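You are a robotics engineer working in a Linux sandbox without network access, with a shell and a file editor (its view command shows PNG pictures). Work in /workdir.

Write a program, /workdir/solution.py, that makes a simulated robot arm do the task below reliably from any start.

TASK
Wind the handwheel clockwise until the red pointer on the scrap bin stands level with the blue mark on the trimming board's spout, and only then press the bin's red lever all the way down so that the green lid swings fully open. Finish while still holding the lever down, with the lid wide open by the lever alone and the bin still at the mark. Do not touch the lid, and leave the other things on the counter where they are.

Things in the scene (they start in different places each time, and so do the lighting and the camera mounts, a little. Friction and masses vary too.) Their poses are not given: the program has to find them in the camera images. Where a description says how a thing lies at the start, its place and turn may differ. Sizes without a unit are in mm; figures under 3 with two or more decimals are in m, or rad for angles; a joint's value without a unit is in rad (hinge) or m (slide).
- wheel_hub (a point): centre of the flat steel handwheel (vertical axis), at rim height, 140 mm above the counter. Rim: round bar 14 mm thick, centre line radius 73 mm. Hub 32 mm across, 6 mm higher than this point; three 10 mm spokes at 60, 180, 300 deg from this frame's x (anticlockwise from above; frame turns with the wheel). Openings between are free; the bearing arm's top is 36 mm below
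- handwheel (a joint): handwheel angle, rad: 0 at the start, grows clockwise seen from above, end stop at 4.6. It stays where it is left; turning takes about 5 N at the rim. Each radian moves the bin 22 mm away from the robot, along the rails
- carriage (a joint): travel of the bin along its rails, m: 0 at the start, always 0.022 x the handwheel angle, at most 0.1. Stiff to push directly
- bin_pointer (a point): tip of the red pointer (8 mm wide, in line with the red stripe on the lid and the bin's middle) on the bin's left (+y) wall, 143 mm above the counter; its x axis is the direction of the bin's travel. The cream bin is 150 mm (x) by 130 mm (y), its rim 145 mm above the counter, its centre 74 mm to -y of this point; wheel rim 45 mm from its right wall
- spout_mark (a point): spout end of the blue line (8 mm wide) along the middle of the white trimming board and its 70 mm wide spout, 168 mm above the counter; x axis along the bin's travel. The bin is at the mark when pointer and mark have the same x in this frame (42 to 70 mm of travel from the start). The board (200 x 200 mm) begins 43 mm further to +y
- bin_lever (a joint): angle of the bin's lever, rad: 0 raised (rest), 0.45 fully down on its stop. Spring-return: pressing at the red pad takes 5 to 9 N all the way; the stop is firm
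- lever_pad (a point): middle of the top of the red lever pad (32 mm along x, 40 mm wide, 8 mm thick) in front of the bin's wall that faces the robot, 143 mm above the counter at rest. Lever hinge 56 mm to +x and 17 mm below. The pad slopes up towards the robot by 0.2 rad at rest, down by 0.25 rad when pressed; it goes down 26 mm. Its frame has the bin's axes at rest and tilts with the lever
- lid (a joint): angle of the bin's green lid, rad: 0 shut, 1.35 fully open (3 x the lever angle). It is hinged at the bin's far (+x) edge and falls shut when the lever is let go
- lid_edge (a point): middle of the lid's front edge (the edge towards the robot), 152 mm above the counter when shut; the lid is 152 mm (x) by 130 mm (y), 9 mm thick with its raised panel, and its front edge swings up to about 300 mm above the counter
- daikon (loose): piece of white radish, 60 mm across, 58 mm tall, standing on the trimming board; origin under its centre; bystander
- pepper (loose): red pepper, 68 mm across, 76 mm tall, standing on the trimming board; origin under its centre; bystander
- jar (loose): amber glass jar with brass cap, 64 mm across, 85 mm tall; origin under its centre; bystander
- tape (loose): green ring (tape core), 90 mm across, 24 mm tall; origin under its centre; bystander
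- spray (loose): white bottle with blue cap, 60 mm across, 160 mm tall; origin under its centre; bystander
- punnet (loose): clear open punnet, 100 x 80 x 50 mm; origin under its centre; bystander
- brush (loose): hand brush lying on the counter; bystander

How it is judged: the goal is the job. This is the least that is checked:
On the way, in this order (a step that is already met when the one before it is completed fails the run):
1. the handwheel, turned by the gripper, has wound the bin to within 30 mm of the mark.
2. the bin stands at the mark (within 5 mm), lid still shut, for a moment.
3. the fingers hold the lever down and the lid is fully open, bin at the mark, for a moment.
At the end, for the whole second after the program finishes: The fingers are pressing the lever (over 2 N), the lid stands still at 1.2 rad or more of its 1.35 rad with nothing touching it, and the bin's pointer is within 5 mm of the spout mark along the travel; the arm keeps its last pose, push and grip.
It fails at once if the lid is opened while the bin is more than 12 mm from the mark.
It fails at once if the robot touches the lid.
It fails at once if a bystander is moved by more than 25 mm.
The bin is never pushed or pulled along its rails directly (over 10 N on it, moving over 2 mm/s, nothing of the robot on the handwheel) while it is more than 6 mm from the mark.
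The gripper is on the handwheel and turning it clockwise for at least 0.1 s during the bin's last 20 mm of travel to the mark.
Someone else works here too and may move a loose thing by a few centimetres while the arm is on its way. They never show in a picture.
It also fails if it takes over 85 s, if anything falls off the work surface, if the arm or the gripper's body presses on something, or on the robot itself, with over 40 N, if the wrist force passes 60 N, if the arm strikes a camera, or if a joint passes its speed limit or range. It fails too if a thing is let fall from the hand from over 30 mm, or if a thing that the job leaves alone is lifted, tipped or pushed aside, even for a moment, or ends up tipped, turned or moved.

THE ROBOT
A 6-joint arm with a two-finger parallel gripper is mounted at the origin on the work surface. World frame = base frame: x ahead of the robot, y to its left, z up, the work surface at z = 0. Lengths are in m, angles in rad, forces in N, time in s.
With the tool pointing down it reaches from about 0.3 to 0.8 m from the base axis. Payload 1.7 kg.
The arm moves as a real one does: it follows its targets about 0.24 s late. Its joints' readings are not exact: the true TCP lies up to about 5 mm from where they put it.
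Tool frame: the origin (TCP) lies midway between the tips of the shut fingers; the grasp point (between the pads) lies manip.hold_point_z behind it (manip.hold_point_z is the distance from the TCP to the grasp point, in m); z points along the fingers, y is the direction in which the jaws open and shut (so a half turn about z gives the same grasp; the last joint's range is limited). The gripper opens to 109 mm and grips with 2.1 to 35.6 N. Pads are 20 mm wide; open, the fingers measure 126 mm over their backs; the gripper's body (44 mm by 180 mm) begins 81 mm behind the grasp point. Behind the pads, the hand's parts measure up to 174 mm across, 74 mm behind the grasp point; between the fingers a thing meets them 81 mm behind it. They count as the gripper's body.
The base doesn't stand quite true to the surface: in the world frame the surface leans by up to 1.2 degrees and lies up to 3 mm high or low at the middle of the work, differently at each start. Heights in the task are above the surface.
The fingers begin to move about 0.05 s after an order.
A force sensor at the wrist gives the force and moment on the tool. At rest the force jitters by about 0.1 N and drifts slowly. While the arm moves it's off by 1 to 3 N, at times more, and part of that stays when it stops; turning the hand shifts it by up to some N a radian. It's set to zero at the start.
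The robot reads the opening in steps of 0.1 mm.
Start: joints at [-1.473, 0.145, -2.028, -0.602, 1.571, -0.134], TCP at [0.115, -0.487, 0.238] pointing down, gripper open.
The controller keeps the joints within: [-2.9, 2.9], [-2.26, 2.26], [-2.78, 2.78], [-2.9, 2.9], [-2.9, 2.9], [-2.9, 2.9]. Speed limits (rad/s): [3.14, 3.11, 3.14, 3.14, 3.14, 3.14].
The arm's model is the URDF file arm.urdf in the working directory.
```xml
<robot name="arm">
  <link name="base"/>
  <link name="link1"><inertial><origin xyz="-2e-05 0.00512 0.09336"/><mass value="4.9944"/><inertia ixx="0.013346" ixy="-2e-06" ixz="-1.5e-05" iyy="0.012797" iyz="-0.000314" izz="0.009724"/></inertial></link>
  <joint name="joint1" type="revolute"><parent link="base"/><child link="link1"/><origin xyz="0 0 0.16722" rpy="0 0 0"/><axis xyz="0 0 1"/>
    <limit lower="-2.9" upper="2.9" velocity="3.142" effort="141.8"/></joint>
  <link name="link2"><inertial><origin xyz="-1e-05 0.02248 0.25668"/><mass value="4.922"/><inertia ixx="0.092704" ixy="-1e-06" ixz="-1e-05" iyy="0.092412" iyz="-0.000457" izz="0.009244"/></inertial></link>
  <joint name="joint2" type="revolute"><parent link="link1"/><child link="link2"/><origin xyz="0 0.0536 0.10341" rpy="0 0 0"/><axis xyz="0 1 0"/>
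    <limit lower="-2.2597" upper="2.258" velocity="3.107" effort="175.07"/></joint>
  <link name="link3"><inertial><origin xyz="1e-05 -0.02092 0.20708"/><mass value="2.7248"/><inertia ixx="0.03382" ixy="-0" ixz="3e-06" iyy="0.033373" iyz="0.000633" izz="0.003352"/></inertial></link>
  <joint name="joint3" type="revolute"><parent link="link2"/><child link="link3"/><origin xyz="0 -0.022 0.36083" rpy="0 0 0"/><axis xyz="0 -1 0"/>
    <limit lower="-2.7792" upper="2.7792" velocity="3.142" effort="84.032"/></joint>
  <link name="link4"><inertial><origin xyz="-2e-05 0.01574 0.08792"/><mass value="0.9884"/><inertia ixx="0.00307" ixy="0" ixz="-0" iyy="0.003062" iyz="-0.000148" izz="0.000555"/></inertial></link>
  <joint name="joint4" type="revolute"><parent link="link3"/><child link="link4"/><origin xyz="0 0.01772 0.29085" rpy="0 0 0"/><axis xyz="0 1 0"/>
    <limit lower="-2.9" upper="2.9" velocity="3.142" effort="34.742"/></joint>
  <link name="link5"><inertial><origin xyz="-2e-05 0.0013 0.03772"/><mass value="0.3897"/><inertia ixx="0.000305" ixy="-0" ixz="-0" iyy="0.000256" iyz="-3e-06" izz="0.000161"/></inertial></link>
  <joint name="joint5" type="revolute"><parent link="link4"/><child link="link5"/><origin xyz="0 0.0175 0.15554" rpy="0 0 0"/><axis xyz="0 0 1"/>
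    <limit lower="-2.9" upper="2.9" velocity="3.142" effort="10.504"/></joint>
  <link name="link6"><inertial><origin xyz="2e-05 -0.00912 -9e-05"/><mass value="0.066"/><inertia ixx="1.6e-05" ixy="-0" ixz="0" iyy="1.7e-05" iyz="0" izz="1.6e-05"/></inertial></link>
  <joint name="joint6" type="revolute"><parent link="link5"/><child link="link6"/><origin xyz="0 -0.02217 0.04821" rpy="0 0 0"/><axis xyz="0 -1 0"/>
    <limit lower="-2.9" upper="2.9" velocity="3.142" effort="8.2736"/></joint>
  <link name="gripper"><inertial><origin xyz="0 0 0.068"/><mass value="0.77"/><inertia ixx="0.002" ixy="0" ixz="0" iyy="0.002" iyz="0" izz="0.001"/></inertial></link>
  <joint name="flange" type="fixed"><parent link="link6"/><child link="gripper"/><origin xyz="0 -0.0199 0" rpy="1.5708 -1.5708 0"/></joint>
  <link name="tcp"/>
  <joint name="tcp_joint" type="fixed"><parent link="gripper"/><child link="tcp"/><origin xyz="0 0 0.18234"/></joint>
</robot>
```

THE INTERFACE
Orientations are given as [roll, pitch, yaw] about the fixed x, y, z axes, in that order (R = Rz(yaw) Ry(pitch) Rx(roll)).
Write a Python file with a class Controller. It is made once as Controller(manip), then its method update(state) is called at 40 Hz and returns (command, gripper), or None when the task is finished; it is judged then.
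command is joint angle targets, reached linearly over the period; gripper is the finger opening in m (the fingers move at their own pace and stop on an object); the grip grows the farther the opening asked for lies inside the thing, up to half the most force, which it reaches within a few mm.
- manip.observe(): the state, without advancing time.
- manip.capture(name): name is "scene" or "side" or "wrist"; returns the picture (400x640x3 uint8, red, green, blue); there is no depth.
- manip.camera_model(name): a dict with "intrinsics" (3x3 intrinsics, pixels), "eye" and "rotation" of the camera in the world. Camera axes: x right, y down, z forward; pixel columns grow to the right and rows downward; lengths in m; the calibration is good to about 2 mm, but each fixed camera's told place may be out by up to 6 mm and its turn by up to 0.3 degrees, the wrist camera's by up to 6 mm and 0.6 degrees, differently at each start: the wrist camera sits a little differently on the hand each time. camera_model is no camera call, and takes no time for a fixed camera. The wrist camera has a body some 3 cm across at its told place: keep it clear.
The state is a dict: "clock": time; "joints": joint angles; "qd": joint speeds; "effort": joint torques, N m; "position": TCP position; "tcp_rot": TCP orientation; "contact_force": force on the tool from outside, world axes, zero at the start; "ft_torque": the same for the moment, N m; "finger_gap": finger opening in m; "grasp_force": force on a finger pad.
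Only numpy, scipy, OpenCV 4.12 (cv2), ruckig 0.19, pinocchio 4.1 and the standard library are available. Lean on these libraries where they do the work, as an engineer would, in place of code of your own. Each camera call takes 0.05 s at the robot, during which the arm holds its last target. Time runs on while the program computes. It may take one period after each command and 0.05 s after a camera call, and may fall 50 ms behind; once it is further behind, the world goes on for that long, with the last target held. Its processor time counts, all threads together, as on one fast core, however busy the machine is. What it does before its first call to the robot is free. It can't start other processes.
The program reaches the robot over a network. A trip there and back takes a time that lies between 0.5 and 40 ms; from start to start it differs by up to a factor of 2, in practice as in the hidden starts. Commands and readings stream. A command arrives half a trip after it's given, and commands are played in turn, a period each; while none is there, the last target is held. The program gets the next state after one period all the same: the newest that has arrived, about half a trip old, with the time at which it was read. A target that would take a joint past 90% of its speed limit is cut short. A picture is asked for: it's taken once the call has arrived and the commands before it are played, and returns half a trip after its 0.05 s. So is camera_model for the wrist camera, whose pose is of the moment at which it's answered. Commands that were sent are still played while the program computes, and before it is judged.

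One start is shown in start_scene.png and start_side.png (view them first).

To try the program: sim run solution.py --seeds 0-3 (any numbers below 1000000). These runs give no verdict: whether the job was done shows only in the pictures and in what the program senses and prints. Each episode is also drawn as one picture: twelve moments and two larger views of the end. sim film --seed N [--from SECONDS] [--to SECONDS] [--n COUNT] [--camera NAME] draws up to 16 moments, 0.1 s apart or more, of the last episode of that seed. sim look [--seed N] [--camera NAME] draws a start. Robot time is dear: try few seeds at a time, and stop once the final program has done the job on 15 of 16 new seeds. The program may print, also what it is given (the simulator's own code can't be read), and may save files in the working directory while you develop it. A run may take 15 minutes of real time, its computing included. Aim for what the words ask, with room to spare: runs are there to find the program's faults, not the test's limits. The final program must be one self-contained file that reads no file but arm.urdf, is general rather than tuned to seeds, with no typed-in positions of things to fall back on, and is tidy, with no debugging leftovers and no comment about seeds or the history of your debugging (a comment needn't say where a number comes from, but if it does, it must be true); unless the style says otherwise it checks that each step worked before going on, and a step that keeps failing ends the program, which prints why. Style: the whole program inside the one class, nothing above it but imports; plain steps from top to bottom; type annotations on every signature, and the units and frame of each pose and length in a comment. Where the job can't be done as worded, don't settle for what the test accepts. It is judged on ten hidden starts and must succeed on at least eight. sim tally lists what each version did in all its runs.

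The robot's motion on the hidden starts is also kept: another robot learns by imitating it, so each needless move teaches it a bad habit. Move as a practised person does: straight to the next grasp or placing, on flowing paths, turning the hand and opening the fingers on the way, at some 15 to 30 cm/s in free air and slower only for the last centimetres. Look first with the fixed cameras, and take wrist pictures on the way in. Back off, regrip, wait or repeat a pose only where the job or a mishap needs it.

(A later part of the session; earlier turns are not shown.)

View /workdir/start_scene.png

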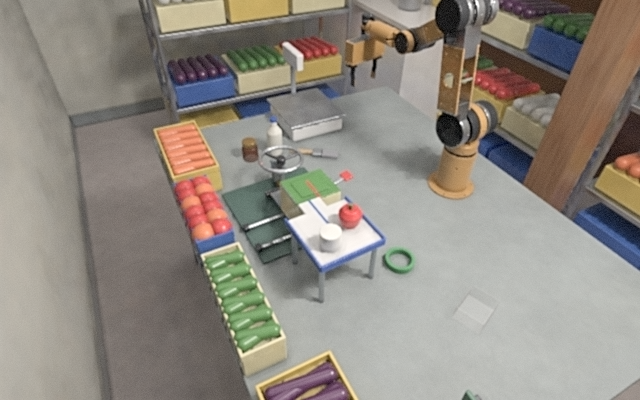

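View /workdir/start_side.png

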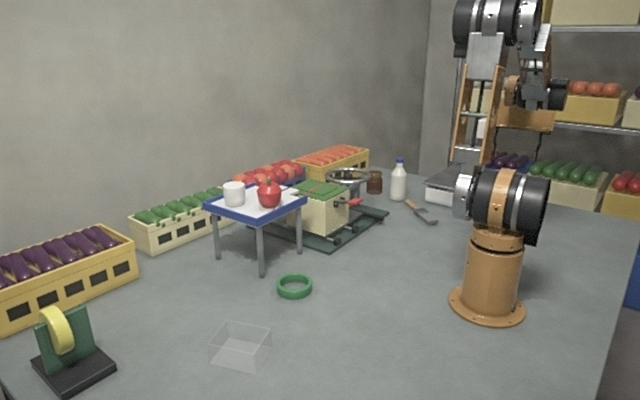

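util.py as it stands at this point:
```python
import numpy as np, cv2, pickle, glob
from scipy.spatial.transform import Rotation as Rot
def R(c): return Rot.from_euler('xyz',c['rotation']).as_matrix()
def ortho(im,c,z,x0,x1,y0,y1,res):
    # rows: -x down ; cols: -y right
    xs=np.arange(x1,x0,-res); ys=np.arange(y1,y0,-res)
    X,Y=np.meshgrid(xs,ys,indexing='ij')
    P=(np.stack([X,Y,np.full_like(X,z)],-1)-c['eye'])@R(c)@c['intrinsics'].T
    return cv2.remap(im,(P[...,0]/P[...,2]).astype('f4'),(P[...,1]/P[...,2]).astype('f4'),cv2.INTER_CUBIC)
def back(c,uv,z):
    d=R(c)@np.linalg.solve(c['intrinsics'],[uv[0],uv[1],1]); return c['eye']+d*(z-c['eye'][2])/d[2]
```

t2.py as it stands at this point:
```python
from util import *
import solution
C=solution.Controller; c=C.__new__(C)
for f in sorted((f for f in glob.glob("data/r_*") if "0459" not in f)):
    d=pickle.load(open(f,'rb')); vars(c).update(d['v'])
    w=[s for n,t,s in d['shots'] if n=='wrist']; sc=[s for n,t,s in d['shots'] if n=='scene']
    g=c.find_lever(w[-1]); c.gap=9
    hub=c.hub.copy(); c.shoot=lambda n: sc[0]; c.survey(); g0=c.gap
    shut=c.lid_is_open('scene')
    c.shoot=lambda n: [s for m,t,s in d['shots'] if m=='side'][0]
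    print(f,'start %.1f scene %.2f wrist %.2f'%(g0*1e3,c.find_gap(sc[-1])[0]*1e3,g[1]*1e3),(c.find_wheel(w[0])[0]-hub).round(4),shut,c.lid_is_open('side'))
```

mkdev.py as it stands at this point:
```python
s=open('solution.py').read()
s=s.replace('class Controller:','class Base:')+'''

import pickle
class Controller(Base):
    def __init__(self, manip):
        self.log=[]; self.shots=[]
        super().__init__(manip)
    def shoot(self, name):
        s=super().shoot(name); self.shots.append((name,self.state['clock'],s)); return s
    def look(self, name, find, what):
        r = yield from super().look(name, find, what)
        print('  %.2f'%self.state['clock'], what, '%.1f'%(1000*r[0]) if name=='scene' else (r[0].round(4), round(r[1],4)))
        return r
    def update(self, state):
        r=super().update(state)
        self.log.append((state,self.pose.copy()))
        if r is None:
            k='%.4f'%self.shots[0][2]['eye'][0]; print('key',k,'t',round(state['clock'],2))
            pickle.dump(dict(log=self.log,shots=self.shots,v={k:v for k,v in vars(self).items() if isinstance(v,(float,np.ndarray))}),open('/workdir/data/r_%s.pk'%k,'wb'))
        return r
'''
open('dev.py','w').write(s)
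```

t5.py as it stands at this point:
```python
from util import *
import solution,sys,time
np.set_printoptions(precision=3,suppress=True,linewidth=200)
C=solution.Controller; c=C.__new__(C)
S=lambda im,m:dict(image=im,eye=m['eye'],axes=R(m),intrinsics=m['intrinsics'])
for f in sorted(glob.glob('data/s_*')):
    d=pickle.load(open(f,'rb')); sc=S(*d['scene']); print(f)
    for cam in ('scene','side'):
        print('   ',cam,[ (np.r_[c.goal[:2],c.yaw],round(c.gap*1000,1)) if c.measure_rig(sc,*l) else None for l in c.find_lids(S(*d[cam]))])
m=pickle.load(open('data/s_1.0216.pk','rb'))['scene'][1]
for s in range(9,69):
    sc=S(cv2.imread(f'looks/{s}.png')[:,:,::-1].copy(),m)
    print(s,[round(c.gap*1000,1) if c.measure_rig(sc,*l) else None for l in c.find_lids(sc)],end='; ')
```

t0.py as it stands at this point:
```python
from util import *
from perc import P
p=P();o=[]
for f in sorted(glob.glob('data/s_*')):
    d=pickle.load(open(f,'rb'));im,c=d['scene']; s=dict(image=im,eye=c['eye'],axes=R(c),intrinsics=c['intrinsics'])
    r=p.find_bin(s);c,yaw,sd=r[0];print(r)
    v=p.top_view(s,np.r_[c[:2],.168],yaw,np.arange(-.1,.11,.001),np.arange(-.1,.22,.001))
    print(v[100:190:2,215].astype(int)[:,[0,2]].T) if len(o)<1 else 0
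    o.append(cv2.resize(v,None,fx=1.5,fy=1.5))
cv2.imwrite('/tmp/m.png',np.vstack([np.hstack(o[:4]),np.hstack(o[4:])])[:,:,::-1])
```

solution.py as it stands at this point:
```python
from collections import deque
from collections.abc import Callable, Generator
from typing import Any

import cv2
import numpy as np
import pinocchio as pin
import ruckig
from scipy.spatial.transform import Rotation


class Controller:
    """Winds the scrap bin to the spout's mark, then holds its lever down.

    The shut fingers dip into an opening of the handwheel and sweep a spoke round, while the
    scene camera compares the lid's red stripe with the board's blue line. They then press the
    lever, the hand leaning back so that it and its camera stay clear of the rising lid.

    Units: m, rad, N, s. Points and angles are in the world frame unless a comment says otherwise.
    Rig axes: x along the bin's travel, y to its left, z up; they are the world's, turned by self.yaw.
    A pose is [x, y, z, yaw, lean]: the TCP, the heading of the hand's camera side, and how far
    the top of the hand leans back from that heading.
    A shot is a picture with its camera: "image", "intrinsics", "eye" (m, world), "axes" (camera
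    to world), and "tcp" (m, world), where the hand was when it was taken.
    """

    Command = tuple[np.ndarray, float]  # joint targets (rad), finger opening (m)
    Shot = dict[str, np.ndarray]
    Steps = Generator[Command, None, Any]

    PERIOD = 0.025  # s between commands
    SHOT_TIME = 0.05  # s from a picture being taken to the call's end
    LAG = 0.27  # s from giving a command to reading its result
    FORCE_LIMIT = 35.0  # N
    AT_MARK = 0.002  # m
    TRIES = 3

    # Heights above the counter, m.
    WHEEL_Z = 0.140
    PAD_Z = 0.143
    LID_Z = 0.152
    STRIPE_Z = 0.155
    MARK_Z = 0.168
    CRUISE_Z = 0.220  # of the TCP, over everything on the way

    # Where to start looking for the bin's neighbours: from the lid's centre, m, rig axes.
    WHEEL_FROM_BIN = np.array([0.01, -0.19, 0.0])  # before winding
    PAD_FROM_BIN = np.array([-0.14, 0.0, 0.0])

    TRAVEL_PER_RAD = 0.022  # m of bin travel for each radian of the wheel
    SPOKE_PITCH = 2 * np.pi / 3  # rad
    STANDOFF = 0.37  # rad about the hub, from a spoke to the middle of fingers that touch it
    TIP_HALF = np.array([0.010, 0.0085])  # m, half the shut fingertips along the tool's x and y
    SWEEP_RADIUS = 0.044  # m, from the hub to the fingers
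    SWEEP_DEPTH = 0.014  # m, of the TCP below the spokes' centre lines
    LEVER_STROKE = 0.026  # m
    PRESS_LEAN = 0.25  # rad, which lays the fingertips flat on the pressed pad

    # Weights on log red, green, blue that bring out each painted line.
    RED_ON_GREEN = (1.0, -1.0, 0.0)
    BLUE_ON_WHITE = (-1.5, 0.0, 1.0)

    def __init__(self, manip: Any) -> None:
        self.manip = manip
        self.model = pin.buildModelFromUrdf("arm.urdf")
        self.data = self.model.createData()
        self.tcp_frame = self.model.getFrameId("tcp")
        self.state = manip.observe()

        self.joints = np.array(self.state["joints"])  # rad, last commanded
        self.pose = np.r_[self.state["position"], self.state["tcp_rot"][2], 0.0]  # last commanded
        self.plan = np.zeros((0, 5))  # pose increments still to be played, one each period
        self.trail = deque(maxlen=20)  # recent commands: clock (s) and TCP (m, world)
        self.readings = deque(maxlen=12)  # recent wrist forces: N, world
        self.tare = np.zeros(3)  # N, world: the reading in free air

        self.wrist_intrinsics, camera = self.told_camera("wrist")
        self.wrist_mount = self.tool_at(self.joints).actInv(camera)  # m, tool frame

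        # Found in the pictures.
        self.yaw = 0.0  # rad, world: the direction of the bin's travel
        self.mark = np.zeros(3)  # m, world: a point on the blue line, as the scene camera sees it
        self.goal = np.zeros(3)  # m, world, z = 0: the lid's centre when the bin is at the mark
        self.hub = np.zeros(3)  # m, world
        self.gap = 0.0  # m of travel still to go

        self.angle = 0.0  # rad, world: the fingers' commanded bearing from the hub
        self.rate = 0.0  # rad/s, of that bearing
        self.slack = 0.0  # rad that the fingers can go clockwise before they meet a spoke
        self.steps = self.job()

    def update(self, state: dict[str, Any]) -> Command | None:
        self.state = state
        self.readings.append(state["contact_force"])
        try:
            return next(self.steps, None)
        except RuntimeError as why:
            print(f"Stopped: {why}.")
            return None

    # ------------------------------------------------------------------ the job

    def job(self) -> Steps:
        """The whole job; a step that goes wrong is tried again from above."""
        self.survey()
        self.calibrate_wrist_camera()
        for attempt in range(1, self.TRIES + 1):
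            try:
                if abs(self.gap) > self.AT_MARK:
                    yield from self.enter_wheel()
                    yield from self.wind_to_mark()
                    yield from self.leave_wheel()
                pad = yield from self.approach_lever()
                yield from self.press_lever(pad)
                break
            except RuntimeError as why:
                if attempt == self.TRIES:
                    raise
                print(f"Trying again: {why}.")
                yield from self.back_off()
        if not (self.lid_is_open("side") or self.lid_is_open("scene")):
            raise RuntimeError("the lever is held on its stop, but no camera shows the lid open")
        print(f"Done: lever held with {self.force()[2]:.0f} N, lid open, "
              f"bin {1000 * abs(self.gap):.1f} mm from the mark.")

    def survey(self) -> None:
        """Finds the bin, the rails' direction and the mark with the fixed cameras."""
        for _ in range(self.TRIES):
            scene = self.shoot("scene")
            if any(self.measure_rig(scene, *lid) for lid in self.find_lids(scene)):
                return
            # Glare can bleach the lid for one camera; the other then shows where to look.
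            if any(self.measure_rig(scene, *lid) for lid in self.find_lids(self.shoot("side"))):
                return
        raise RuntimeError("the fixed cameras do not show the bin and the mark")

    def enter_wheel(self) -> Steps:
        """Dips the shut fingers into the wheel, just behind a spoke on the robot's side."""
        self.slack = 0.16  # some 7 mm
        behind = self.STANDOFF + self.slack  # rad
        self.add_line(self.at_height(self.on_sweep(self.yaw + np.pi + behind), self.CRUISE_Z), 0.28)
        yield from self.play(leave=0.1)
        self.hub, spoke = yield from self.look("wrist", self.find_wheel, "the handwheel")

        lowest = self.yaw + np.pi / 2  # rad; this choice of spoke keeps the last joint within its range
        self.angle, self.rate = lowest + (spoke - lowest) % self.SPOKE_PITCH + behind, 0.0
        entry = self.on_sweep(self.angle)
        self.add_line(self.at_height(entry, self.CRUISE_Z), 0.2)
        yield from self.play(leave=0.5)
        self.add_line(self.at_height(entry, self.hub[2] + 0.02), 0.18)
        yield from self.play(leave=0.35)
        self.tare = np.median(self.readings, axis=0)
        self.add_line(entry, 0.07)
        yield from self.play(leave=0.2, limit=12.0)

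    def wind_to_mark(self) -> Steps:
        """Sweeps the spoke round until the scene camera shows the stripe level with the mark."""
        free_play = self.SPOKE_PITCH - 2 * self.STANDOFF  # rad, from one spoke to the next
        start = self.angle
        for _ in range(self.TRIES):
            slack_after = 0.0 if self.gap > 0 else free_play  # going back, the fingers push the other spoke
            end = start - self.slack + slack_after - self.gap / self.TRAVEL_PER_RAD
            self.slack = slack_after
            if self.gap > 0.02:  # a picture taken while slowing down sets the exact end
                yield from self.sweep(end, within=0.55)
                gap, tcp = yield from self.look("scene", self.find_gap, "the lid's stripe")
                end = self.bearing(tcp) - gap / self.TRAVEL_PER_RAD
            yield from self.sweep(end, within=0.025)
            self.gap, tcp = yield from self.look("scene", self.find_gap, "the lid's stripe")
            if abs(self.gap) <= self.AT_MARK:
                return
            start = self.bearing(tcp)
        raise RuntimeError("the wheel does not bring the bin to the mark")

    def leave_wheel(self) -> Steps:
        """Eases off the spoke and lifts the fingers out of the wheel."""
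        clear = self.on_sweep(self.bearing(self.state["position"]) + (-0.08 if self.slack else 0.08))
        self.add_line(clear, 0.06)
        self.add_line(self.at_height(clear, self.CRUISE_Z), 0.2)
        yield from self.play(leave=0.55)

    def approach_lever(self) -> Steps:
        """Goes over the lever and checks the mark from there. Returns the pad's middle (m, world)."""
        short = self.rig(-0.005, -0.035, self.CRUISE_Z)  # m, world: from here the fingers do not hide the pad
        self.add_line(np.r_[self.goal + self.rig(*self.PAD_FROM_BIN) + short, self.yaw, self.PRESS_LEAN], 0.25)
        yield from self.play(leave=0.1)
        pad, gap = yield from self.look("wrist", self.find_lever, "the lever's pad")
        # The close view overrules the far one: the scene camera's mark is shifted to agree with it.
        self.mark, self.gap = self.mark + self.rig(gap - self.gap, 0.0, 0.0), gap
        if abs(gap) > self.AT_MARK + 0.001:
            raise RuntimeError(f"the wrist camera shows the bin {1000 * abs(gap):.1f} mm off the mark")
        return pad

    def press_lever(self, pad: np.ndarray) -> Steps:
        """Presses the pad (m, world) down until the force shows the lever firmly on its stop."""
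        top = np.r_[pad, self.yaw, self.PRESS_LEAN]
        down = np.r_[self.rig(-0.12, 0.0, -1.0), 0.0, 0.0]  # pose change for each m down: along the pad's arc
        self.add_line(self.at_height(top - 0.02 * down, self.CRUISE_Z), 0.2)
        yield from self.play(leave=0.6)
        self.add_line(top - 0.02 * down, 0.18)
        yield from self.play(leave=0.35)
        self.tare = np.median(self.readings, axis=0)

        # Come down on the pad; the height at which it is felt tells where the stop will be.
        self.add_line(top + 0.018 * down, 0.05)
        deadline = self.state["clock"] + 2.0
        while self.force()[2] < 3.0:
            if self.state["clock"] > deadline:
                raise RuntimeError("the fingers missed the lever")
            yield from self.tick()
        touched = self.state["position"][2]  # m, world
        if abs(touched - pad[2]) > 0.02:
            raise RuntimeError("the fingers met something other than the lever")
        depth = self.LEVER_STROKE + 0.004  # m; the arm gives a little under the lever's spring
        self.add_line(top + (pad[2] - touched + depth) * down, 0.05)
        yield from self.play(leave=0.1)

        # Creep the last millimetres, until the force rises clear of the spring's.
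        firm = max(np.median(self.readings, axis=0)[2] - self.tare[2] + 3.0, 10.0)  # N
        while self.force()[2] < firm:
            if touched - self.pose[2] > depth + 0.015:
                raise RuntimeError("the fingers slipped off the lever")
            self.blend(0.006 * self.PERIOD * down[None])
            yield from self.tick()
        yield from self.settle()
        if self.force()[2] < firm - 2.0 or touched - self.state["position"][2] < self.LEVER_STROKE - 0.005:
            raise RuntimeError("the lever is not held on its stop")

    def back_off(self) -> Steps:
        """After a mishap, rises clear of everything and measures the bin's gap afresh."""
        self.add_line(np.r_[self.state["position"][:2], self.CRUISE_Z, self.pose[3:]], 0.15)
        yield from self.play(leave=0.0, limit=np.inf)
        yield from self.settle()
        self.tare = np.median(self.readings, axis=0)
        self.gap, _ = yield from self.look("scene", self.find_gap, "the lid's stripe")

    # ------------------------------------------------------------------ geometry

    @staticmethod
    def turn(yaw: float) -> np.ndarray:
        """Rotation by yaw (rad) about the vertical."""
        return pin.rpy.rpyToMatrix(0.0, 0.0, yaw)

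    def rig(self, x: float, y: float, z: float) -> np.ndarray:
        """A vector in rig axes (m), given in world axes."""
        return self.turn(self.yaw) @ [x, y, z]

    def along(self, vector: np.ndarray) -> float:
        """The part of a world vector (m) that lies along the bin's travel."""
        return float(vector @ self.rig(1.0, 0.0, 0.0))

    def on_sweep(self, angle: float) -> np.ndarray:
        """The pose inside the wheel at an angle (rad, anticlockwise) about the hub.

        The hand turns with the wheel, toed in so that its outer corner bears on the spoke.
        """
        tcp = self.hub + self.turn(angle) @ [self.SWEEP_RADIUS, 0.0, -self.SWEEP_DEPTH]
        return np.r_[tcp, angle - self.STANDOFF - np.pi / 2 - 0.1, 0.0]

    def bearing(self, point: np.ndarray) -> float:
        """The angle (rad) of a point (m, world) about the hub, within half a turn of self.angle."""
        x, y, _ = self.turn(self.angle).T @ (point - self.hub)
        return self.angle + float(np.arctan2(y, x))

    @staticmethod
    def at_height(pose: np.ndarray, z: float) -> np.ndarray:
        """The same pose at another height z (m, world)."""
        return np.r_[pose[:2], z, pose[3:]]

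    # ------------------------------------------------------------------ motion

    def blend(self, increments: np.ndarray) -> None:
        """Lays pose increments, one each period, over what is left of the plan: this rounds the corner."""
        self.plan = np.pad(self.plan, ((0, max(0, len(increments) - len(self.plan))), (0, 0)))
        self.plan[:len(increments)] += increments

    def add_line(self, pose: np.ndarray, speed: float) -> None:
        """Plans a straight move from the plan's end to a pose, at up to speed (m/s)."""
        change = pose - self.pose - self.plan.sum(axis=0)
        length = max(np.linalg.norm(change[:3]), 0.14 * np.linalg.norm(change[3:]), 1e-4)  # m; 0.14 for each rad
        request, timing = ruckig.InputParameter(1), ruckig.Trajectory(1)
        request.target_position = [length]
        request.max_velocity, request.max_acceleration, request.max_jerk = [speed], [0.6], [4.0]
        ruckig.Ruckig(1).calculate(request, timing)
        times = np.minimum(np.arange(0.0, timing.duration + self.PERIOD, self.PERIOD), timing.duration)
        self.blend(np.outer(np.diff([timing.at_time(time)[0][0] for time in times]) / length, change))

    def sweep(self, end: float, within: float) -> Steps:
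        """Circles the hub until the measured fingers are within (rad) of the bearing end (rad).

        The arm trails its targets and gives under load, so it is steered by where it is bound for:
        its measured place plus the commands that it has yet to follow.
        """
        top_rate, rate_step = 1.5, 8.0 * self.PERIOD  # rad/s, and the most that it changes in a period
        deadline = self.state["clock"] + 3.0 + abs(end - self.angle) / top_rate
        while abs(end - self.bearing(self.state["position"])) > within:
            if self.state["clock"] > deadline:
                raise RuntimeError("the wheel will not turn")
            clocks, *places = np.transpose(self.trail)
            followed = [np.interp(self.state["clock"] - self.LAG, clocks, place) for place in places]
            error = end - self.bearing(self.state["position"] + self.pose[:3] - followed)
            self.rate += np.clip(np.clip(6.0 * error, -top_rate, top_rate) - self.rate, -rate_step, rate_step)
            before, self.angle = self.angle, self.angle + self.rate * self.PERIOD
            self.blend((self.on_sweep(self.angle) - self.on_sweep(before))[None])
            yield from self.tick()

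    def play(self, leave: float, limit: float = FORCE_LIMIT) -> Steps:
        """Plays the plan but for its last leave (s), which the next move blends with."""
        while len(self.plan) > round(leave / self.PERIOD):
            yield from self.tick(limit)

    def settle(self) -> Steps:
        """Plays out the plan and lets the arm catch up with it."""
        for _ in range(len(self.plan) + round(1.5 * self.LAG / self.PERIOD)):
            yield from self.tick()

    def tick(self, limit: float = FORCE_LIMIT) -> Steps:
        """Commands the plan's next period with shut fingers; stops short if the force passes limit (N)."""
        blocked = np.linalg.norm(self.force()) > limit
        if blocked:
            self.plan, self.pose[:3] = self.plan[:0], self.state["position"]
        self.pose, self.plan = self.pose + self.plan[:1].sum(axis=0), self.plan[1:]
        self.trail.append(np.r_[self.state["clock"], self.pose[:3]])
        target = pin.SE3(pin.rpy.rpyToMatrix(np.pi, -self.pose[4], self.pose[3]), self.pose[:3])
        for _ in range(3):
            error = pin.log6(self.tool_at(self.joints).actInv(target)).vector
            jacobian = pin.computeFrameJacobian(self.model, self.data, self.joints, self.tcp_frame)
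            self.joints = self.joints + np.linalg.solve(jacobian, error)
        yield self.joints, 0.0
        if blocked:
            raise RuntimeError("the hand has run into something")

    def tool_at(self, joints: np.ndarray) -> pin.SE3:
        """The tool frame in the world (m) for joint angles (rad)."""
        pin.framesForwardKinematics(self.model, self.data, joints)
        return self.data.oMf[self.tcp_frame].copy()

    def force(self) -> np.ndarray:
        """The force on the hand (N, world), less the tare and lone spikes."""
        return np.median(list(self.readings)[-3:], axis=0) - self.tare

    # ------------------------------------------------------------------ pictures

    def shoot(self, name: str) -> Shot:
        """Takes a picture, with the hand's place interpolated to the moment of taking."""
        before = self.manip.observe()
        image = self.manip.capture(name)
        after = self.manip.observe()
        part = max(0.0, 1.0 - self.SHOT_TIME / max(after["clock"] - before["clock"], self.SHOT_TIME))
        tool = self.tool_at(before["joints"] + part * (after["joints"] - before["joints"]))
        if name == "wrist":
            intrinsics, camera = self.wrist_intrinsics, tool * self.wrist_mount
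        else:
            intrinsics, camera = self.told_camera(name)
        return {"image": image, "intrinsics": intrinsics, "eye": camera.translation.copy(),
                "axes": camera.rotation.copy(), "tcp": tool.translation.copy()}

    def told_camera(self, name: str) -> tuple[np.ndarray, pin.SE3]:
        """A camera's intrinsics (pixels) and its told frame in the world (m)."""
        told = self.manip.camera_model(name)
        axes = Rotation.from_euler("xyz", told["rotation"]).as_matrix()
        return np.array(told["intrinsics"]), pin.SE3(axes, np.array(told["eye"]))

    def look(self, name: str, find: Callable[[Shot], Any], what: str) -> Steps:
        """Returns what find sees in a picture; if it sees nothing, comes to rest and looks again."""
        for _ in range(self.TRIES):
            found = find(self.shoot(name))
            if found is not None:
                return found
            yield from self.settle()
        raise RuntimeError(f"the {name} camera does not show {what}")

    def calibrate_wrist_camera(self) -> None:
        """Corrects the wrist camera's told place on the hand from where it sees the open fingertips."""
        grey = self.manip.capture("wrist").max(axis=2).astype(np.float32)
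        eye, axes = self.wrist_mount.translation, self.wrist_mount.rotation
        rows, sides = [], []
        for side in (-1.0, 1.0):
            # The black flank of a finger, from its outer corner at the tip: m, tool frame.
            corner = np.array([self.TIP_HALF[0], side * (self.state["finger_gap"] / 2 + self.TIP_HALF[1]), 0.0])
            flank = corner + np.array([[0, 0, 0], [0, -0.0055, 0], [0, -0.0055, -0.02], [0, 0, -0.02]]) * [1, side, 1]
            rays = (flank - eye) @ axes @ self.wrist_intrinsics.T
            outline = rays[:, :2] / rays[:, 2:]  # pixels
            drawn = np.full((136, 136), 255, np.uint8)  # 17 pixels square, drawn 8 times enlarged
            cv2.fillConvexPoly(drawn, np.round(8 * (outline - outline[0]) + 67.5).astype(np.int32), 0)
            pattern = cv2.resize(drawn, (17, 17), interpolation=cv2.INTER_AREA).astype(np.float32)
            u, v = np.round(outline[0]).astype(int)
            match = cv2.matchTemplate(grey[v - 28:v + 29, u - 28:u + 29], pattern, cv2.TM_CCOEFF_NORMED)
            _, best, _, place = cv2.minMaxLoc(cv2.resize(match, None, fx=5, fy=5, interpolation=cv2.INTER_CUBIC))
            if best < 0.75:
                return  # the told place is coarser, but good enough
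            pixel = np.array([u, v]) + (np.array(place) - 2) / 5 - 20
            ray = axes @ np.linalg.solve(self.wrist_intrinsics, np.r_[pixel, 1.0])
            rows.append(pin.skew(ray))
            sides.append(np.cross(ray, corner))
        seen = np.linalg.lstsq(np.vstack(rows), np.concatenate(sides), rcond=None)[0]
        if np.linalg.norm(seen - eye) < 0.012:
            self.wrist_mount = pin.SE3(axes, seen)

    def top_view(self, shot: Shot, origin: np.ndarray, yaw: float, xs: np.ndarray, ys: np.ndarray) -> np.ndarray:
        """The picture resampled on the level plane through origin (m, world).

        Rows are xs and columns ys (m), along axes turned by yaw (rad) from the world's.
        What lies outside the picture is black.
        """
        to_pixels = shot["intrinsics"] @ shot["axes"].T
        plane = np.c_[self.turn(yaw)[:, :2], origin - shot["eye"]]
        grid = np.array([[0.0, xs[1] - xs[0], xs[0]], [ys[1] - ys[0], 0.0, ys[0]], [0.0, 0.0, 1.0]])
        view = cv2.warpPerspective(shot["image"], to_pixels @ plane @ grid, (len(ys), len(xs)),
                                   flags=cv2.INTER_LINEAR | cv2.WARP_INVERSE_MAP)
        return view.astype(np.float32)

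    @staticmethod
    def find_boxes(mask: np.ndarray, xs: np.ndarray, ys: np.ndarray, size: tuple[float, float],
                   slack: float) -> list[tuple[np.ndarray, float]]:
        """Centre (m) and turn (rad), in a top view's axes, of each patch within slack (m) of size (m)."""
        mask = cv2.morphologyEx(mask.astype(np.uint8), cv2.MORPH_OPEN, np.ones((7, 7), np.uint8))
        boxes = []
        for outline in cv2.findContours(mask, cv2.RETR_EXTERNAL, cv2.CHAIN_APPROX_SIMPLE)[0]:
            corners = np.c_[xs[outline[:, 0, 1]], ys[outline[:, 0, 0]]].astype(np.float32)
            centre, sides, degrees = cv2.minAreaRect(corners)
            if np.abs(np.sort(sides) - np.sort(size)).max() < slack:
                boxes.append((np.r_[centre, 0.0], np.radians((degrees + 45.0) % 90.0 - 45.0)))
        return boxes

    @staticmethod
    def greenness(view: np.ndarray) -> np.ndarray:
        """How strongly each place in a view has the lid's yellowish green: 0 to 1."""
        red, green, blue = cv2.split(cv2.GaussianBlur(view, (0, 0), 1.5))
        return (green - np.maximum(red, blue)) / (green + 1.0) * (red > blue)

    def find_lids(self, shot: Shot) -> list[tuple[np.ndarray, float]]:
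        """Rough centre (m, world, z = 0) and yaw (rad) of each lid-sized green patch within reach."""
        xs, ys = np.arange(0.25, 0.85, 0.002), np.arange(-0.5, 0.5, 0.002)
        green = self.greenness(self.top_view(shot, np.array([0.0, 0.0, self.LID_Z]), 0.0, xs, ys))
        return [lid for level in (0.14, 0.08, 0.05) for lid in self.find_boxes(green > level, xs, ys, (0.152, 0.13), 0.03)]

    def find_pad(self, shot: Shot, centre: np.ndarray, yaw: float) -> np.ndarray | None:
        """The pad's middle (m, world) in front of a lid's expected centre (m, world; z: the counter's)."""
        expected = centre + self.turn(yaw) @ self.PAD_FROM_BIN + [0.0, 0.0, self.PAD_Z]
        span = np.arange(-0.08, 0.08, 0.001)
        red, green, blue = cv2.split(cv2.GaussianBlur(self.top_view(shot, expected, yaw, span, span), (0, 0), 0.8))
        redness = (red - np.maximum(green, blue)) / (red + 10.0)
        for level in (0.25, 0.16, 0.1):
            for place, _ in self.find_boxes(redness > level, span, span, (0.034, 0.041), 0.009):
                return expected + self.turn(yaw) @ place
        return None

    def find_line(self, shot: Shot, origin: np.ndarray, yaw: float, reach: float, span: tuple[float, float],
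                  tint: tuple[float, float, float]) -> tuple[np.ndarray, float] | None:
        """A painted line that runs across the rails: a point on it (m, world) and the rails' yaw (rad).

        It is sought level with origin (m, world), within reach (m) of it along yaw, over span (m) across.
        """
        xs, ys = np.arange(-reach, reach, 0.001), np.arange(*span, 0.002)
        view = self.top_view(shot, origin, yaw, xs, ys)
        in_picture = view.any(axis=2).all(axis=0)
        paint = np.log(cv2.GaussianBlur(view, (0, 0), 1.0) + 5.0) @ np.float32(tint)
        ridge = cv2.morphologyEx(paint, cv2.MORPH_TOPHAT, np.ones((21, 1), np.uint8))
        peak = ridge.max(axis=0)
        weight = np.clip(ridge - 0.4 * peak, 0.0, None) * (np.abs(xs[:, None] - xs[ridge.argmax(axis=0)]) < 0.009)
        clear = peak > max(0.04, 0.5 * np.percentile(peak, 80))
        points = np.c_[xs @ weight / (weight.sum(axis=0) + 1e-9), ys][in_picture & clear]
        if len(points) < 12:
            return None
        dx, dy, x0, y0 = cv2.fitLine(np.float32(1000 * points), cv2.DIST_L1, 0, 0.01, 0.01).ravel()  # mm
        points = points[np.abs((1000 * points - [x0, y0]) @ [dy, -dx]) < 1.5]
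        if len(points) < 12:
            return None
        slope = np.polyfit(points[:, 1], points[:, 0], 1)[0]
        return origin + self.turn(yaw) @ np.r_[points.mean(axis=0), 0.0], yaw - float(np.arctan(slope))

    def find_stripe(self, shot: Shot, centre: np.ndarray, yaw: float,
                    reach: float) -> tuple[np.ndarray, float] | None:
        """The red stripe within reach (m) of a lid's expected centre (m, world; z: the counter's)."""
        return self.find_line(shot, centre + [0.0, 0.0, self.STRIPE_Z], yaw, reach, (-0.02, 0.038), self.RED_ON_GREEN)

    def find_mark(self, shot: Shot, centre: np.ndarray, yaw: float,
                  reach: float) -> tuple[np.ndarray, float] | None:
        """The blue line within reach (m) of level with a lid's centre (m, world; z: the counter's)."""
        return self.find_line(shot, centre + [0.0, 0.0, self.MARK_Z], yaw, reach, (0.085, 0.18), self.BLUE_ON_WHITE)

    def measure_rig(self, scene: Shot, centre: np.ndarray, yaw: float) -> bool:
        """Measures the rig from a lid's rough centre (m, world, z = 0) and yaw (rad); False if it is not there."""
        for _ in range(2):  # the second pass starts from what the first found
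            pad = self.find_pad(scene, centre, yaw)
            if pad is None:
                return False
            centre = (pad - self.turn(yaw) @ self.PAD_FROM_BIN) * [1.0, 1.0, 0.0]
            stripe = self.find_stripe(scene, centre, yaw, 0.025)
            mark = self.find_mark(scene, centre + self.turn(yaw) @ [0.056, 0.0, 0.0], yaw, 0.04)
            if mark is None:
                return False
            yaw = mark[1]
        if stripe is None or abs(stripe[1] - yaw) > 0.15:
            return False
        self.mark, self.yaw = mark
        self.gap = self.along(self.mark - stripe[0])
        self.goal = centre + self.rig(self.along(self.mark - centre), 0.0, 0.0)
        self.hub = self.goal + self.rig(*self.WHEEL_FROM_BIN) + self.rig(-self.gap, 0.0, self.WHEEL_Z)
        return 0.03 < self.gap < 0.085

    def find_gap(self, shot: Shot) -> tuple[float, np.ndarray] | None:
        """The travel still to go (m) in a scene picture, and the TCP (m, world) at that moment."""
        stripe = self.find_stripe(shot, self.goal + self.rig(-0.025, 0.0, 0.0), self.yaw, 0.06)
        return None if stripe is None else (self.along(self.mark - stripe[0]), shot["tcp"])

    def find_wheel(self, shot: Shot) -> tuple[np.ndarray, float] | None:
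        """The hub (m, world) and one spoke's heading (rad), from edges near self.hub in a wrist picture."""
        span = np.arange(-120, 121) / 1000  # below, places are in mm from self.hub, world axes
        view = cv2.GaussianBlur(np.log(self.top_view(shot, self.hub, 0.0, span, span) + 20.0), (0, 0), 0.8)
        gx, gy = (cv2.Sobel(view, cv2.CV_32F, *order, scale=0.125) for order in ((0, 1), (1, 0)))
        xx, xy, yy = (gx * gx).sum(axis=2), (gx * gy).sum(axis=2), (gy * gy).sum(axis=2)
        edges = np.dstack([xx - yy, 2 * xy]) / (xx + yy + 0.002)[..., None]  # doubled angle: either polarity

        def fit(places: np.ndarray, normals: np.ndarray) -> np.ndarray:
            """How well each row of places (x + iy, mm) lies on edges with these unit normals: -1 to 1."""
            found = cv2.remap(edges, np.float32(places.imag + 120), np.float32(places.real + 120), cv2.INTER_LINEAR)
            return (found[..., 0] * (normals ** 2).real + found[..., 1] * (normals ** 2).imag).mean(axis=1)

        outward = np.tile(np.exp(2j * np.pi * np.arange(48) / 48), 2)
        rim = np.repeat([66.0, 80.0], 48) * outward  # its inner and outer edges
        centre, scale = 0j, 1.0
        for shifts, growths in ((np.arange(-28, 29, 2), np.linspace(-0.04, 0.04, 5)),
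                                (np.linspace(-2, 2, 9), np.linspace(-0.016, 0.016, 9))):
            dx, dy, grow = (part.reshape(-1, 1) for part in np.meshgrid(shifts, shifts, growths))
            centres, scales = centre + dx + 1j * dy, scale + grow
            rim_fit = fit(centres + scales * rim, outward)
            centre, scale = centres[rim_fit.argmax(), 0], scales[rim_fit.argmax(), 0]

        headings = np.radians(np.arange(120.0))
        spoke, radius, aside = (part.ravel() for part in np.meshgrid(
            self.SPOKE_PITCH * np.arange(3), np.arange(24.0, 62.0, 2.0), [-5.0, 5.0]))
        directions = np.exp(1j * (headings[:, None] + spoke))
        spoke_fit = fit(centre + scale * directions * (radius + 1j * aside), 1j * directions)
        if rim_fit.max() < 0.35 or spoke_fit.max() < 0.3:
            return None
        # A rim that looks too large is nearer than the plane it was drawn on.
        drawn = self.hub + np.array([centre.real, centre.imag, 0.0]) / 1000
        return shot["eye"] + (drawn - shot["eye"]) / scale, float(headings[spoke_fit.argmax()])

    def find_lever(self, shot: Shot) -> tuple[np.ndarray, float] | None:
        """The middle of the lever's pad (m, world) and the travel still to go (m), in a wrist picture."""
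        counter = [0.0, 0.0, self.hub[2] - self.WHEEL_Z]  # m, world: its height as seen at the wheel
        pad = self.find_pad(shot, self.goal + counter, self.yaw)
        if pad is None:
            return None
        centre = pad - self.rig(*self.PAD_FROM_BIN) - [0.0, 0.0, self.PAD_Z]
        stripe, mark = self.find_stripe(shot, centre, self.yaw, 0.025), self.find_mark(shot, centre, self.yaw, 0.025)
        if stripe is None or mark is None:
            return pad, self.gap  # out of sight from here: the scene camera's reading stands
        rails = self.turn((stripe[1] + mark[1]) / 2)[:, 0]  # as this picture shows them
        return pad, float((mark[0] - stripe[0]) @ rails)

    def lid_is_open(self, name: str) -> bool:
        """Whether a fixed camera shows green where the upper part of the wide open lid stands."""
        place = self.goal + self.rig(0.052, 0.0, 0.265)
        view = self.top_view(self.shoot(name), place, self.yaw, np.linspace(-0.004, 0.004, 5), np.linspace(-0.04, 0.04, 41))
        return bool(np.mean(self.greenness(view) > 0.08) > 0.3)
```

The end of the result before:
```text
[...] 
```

```bash
cd /workdir; sed -i 's/self.greenness(view) > 0.08) > 0.3/self.greenness(view) > 0.14) > 0.3/' solution.py; cat > t6.py <<'E'
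from util import *
import solution,sys,time
np.set_printoptions(precision=3,suppress=True,linewidth=200)
C=solution.Controller; c=C.__new__(C)
S=lambda im,m:dict(image=im,eye=m['eye'],axes=R(m),intrinsics=m['intrinsics'])
m=pickle.load(open('data/s_1.0216.pk','rb'))['scene'][1];o=[]
L=[(s,S(cv2.imread(f'looks/{s}.png')[:,:,::-1].copy(),m)) for s in (21,24,44,51,60,62,63,66)]+[(f,S(*pickle.load(open(f,'rb'))['scene'])) for f in ('data/s_1.0219.pk','data/s_1.0005.pk','data/s_1.0062.pk','data/s_1.0337.pk')]
for s,sc in L:
    ce,yaw=c.find_lids(sc)[0]
    ex=ce+c.turn(yaw)@c.PAD_FROM_BIN+[0,0,.143];span=np.arange(-.08,.08,.001)
    v=c.top_view(sc,ex,yaw,span,span);r,g,b=cv2.split(cv2.GaussianBlur(v,(0,0),.8));red=(r-np.maximum(g,b))/(r+10)
    out=[]
    for lv in (.35,.25,.16,.1):
        mk=cv2.morphologyEx((red>lv).astype('u1'),cv2.MORPH_OPEN,np.ones((7,7),'u1'))
        out.append([np.sort(cv2.minAreaRect(x)[1]).round() for x in cv2.findContours(mk,0,2)[0]])
    print(s,round(yaw,2),red.max().round(2),out,c.find_pad(sc,ce,yaw) is not None,c.measure_rig(sc,ce,yaw))
    o.append(cv2.resize(v,None,fx=2,fy=2))
cv2.imwrite('/tmp/m.png',np.vstack([np.hstack(o[:6]),np.hstack(o[6:])]).astype('u1')[:,:,::-1])
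E
python3 t6.py | sed 's/array//g'
```

```text
21 -0.21 0.52 [[([32., 42.])], [([38., 50.])], [([44., 58.])], [([51., 65.])]] False False
24 -0.03 0.54 [[([33., 41.])], [([40., 51.])], [([47., 58.])], [([52., 66.])]] False False
44 0.05 0.53 [[([32., 40.])], [([40., 49.])], [([47., 57.])], [([53., 65.])]] True False
51 -0.1 0.49 [[([31., 41.])], [([38., 50.])], [([45., 60.])], [([51., 68.])]] False False
60 0.2 0.19 [[], [], [([22., 34.])], [([41., 48.])]] True False
62 -0.15 0.51 [[([32., 43.])], [([40., 52.])], [([47., 61.])], [([52., 67.])]] False False
63 -0.04 0.54 [[([33., 42.])], [([41., 50.])], [([49., 57.])], [([54., 65.])]] True False
66 0.0 0.51 [[([33., 42.])], [([40., 51.])], [([48., 58.])], [([53., 65.])]] False False
data/s_1.0219.pk 0.0 0.51 [[([33., 40.])], [([42., 47.])], [([49., 56.])], [([56., 63.])]] True True
data/s_1.0005.pk 0.2 0.19 [[], [], [([24., 35.])], [([42., 49.])]] True True
data/s_1.0062.pk -0.2 0.48 [[([28., 36.])], [([34., 45.])], [([41., 54.])], [([46., 61.])]] True True
data/s_1.0337.pk -0.15 0.45 [[([25., 34.])], [([33., 42.])], [([40., 50.])], [([46., 57.])]] True True
```

```bash
cd /workdir; python3 - <<'E'
s=open('solution.py').read()
a=s.index("        for level in (0.25, 0.16, 0.1):");b=s.index("                return expected +")
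s=s[:a]+"""        for level in np.array([0.6, 0.4, 0.25]) * max(redness.max(), 0.12):
            for place, _ in self.find_boxes(redness > level, span, span, (0.034, 0.042), 0.011):
"""+s[b:]
open('solution.py','w').write(s)
E
python3 t5.py | sed 's/array//g' | awk 'NR>39 || /None/'; python3 t2.py
```

```text
    side [(([0.6  , 0.207, 0.052]), 68.3), None, (([0.6  , 0.207, 0.052]), 68.3), (([0.6  , 0.207, 0.052]), 68.3)]
    side [(([0.606, 0.139, 0.038]), 43.3), (([0.606, 0.139, 0.038]), 43.4), None, (([0.606, 0.139, 0.038]), 43.4)]
    scene [(([ 0.624, -0.047, -0.193]), 65.4), (([ 0.624, -0.048, -0.193]), 65.4), None]
    side [None, (([ 0.624, -0.048, -0.193]), 65.4), None, (([ 0.624, -0.048, -0.193]), 65.4)]
9 [60.2, 60.2, 60.1]; 10 [57.0, 57.0]; 11 [45.7, 45.7]; 12 [61.4, 61.4, 61.4]; 13 [43.4, 43.4, 43.4]; 14 [58.7, 58.7, 58.7]; 15 [57.9, 57.9, 57.9]; 16 [58.5, 58.5]; 17 [49.7, 49.7, 49.7]; 18 [69.0, 68.9, 68.9]; 19 [49.6, 49.6]; 20 [53.7, 53.8, 53.8]; 21 [60.3, 60.3, 60.3]; 22 [52.1, 52.1, 52.1]; 23 [57.7, 57.7, 57.7]; 24 [57.1, 57.1, 57.0]; 25 [39.6, 39.5, 39.7]; 26 [64.0, 64.1, 64.1]; 27 [64.8, 64.8, 64.7]; 28 [42.9, 42.9, 42.9]; 29 [42.9, 43.0, 43.0]; 30 [62.5, 62.5, 62.5]; 31 [61.3, 61.3]; 32 [61.4, 61.4, 61.3]; 33 [57.0, 57.0, 57.0]; 34 [54.7, 54.7, 54.7]; 35 [43.6, 43.6, 43.6]; 36 [59.5, 59.5, 59.5]; 37 [48.3, 48.3, 48.3]; 38 [68.3, 68.3, 68.3]; 39 [57.3, 57.2, 57.2]; 40 [61.0, 61.0, 61.0]; 41 [65.1, 65.1, 65.1]; 42 [43.8, 43.8, 43.8]; 43 [56.8, 56.9, None, 56.9]; 44 [None, 40.5, 42.4]; 45 [53.4, 53.4, 53.4]; 46 [66.4, 66.4, 66.4]; 47 [68.2, 68.2, 68.2]; 48 [56.5, 56.6, 56.5]; 49 [58.1, 58.1, 58.1]; 50 []; 51 [65.5, 65.5]; 52 [55.5, 55.5]; 53 [43.2, 43.3, 43.2]; 54 [44.5, 44.5, 44.5]; 55 [53.9, 53.9]; 56 [56.5, 56.5, 56.5]; 57 [50.0, 50.0, 50.0]; 58 [65.0, 65.0, 65.0]; 59 [46.9, 47.0, 46.9]; 60 [None]; 61 [52.9, 52.9, 52.9]; 62 [61.5, 61.5, 61.5]; 63 [45.4, 45.4, 45.4]; 64 [65.1, 65.1, 65.1]; 65 [68.1, 67.9, 67.8]; 66 [53.8, 53.8, 53.8]; 67 [55.7, 55.7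, 55.7]; 68 [68.1, 68.2]; 
data/r_0.9908.pk start 49.9 scene 0.64 wrist 1.16 [0.0003 0.0002 0.001 ] False True
data/r_1.0043.pk start 43.3 scene 0.64 wrist 0.66 [ 0.0004 -0.0002  0.    ] False True
data/r_1.0062.pk start 65.4 scene 0.65 wrist 0.76 [ 0.     -0.0002 -0.001 ] False True
data/r_1.0125.pk start 43.6 scene 0.38 wrist 0.55 [-0.0003 -0.0009 -0.001 ] False True
data/r_1.0216.pk start 58.0 scene 0.68 wrist 0.99 [-0.0001 -0.0001  0.    ] False True
data/r_1.0219.pk start 70.8 scene 0.83 wrist 0.46 [ 0.0001 -0.0003  0.    ] False True
data/r_1.0247.pk start 50.9 scene 0.54 wrist 0.51 [-0.0002 -0.      0.    ] False True
data/r_1.0337.pk start 59.8 scene 0.81 wrist 0.50 [0. 0. 0.] False True
```

```bash
cd /workdir; cat > t6.py <<'E'
from util import *
import solution,sys,time
np.set_printoptions(precision=3,suppress=True,linewidth=200)
C=solution.Controller; c=C.__new__(C)
S=lambda im,m:dict(image=im,eye=m['eye'],axes=R(m),intrinsics=m['intrinsics'])
m=pickle.load(open('data/s_1.0216.pk','rb'))['scene'][1];o=[]
for s in (44,60):
    sc=S(cv2.imread(f'looks/{s}.png')[:,:,::-1].copy(),m)
    for ce,yaw in c.find_lids(sc):
      print(s,ce,yaw)
      for _ in range(3):
        pad=c.find_pad(sc,ce,yaw)
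        if pad is None: print('nopad');break
        ce=(pad-c.turn(yaw)@c.PAD_FROM_BIN)*[1,1,0]
        st=c.find_stripe(sc,ce,yaw,.025);mk=c.find_mark(sc,ce+c.turn(yaw)@[.056,0,0],yaw,.04);print('  ',ce,st,mk)
        if mk is None:break
        yaw=mk[1]
    o.append(cv2.resize(c.top_view(sc,ce+[0,0,.168],yaw,np.arange(-.18,.12,.001),np.arange(-.1,.22,.001)),None,fx=2,fy=2))
cv2.imwrite('/tmp/m.png',np.hstack(o).astype('u1')[:,:,::-1])
E
python3 t6.py | sed 's/array//g;s/np.float64//g'
```

View /tmp/m.png

```text
44 [ 0.58  -0.051  0.   ] 0.05258308374869215
   [ 0.593 -0.054  0.   ] (([ 0.579, -0.044,  0.155]), (0.15578545169594019)) None
44 [ 0.58 -0.05  0.  ] 0.06656813741983605
   [ 0.593 -0.053  0.   ] (([ 0.578, -0.043,  0.155]), (0.15640281365516312)) (([0.602, 0.067, 0.168]), (0.10317485640437903))
   [ 0.592 -0.048  0.   ] (([ 0.578, -0.041,  0.155]), (0.16291164349028103)) (([0.597, 0.086, 0.168]), (0.17088940802359187))
   [ 0.59  -0.038  0.   ] (([ 0.577, -0.032,  0.155]), (0.17142351343683254)) (([0.596, 0.092, 0.168]), (0.1938913101024768))
44 [ 0.579 -0.05   0.   ] 0.11710873889881636
   [ 0.592 -0.046  0.   ] (([ 0.578, -0.039,  0.155]), (0.1668042677857545)) (([0.597, 0.088, 0.168]), (0.18498412907459172))
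   [ 0.59  -0.036  0.   ] (([ 0.577, -0.031,  0.155]), (0.17030789527991833)) (([0.595, 0.093, 0.168]), (0.19404568216536386))
   [ 0.59  -0.035  0.   ] (([ 0.576, -0.03 ,  0.155]), (0.16902164013000576)) (([0.595, 0.093, 0.168]), (0.19427233017104073))
60 [0.61  0.006 0.   ] 0.19739598006543826
   [0.619 0.022 0.   ] (([0.61 , 0.028, 0.155]), (0.18409849579239645)) None
```

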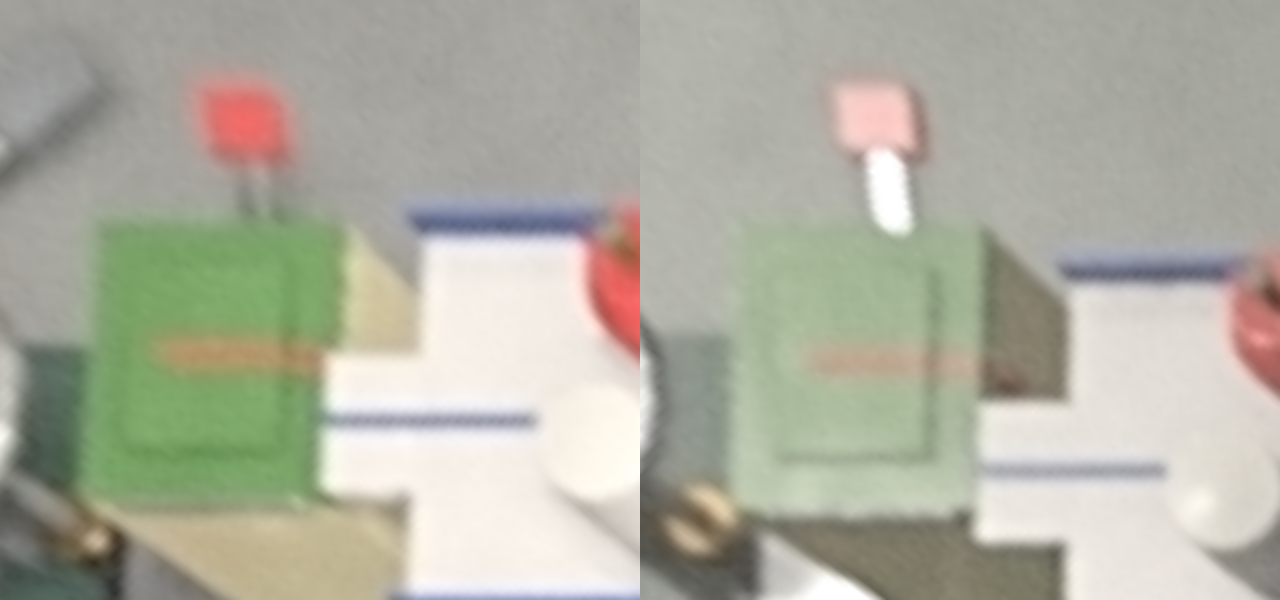

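```bash
cd /workdir; python3 - <<'E'
s=open('solution.py').read()
def rep(a,b):
    global s
    assert s.count(a)==1,a
    s=s.replace(a,b)
rep("        xs, ys = np.arange(-reach, reach, 0.001), np.arange(*span, 0.002)\n","        xs, ys = np.arange(-reach - 0.01, reach + 0.01, 0.001), np.arange(*span, 0.002)\n")
rep("np.ones((21, 1), np.uint8))\n","np.ones((21, 1), np.uint8))\n        ridge[np.abs(xs) > reach] = 0.0  # in the margin, a broad patch that is cut off looks like a line\n")
a=s.index("            stripe = self.find_stripe(scene, centre, yaw, 0.025)");b=s.index("        self.mark, self.yaw = mark")
s=s[:a]+"""            stripe = self.find_stripe(scene, centre, yaw, 0.025)
            if stripe is None:
                return False
            mark = self.find_mark(scene, stripe[0] * [1.0, 1.0, 0.0] + self.turn(stripe[1]) @ [0.056, -0.01, 0.0],
                                  stripe[1], 0.035)
            if mark is None or abs(mark[1] - stripe[1]) > 0.15:
                return False
            yaw = mark[1]
"""+s[b:]
s=s.replace("""            mark = self.find_mark(scene, stripe[0] * [1.0, 1.0, 0.0] + self.turn(stripe[1]) @ [0.056, -0.01, 0.0],
                                  stripe[1], 0.035)
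""","""            ahead = stripe[0] + self.turn(stripe[1]) @ [0.056, -0.01, -self.STRIPE_Z]  # mid-range of the travel
            mark = self.find_mark(scene, ahead, stripe[1], 0.035)
""")
open('solution.py','w').write(s)
E
python3 t5.py | sed 's/array//g' | awk 'NR>39 || /None/'; python3 t2.py; python3 mkdev.py
sed -n '/^Dev=/,$p' fault.py | sed 's/find_pad/find_lever/g' > /tmp/tail.py; cat dev.py /tmp/tail.py > fault.py; sim run fault.py --seeds 8
```

```text
    side [(([0.6  , 0.207, 0.053]), 68.4), None, (([0.6  , 0.207, 0.053]), 68.4), (([0.6  , 0.207, 0.053]), 68.4)]
    side [(([0.606, 0.139, 0.038]), 43.4), (([0.606, 0.139, 0.038]), 43.4), None, (([0.606, 0.139, 0.038]), 43.4)]
    side [None, (([ 0.624, -0.048, -0.194]), 65.3), None, (([ 0.624, -0.048, -0.194]), 65.3)]
9 [60.2, 60.2, 60.2]; 10 [57.0, 56.9]; 11 [45.7, 45.7]; 12 [61.4, 61.4, 61.4]; 13 [43.4, 43.4, 43.4]; 14 [58.7, 58.7, 58.7]; 15 [58.0, 58.0, 58.0]; 16 [58.5, 58.5]; 17 [48.9, 48.9, 48.9]; 18 [68.8, 68.8, 68.8]; 19 [49.6, 49.6]; 20 [53.5, 53.5, 53.5]; 21 [60.3, 60.3, 60.3]; 22 [52.1, 52.1, 52.1]; 23 [57.6, 57.7, 57.7]; 24 [56.8, 56.8, 56.8]; 25 [39.6, 39.6, 39.7]; 26 [64.1, 64.1, 64.1]; 27 [64.8, 64.8, 64.8]; 28 [42.9, 42.9, 42.9]; 29 [42.9, 42.9, 42.9]; 30 [62.4, 62.4, 62.4]; 31 [61.3, 61.3]; 32 [61.3, 61.3, 61.3]; 33 [57.0, 57.0, 57.0]; 34 [54.8, 54.8, 54.8]; 35 [43.5, 43.5, 43.5]; 36 [59.5, 59.5, 59.5]; 37 [48.3, 48.3, 48.3]; 38 [68.3, 68.3, 68.3]; 39 [57.3, 57.3, 57.2]; 40 [61.0, 61.0, 61.0]; 41 [65.2, 65.2, 65.2]; 42 [43.8, 43.8, 43.8]; 43 [56.9, 56.9, None, 56.9]; 44 [42.3, 42.3, 42.4]; 45 [53.5, 53.5, 53.4]; 46 [66.3, 66.3, 66.3]; 47 [68.1, 68.1, 68.2]; 48 [56.6, 56.7, 56.6]; 49 [58.0, 58.0, 58.0]; 50 []; 51 [65.5, 65.5]; 52 [55.5, 55.5]; 53 [43.1, 43.2, 43.1]; 54 [44.5, 44.4, 44.4]; 55 [54.0, 53.9]; 56 [56.4, 56.4, 56.3]; 57 [49.9, 49.9, 49.9]; 58 [64.9, 64.9, 64.9]; 59 [46.9, 46.9, 46.9]; 60 [63.2]; 61 [52.9, 52.9, 52.9]; 62 [61.5, 61.4, 61.4]; 63 [45.3, 45.3, 45.4]; 64 [65.0, 65.1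, 65.1]; 65 [67.9, 67.8, 67.9]; 66 [53.7, 53.7, 53.7]; 67 [55.7, 55.7, 55.7]; 68 [68.1, 68.1]; 
data/r_0.9908.pk start 49.9 scene 0.64 wrist 1.18 [0.0003 0.0002 0.001 ] False True
data/r_1.0043.pk start 43.3 scene 0.59 wrist 0.67 [-0.      0.0001 -0.0009] False True
data/r_1.0062.pk start 65.3 scene 0.57 wrist 1.11 [-0.0002  0.      0.    ] False True
data/r_1.0125.pk start 43.6 scene 0.42 wrist 0.55 [-0.0002 -0.0009 -0.001 ] False True
data/r_1.0216.pk start 58.0 scene 0.70 wrist 1.00 [-0.0005 -0.0001  0.    ] False True
data/r_1.0219.pk start 70.7 scene 0.71 wrist 0.51 [ 0.0003 -0.0002  0.0009] False True
data/r_1.0247.pk start 50.9 scene 0.51 wrist 0.51 [0.0008 0.0002 0.0059] False True
data/r_1.0337.pk start 59.7 scene 0.79 wrist 0.49 [-0.  0.  0.] False True
seed 8: ran (26.87 s)
  peaks (forces smoothed over 0.04 s; joint_speed as a share of its limit): {'wrist_N': 22.46, 'joint_speed': 0.69}
  printed:
      2.93 the handwheel (array([ 0.5892, -0.0261,  0.139 ]), 1.1519)
      6.19 the lid's stripe 18.3
      7.08 the lid's stripe -6.0
      9.01 the lid's stripe -2.9
      9.64 the lid's stripe -0.5
      11.15 the lever's pad (array([0.4838, 0.1543, 0.142 ]), 0.005)
    Trying again: the wrist camera shows the bin 5.0 mm off the mark.
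      12.21 the lid's stripe 6.1
      13.62 the handwheel (array([ 0.5887, -0.0281,  0.139 ]), 0.2443)
      16.27 the lid's stripe 0.2
      17.81 the lever's pad (array([0.4857, 0.1957, 0.142 ]), 0.0)
    Trying again: the fingers missed the lever.
      22.10 the lid's stripe -0.6
      22.96 the lever's pad (array([0.4903, 0.1545, 0.142 ]), -0.0006)
    Done: lever held with 20 N, lid open, bin 0.6 mm from the mark.
    key 1.0459 t 25.52
seed 8 drawn, picture: /workdir/pics/film_29_8.png
1 run
```

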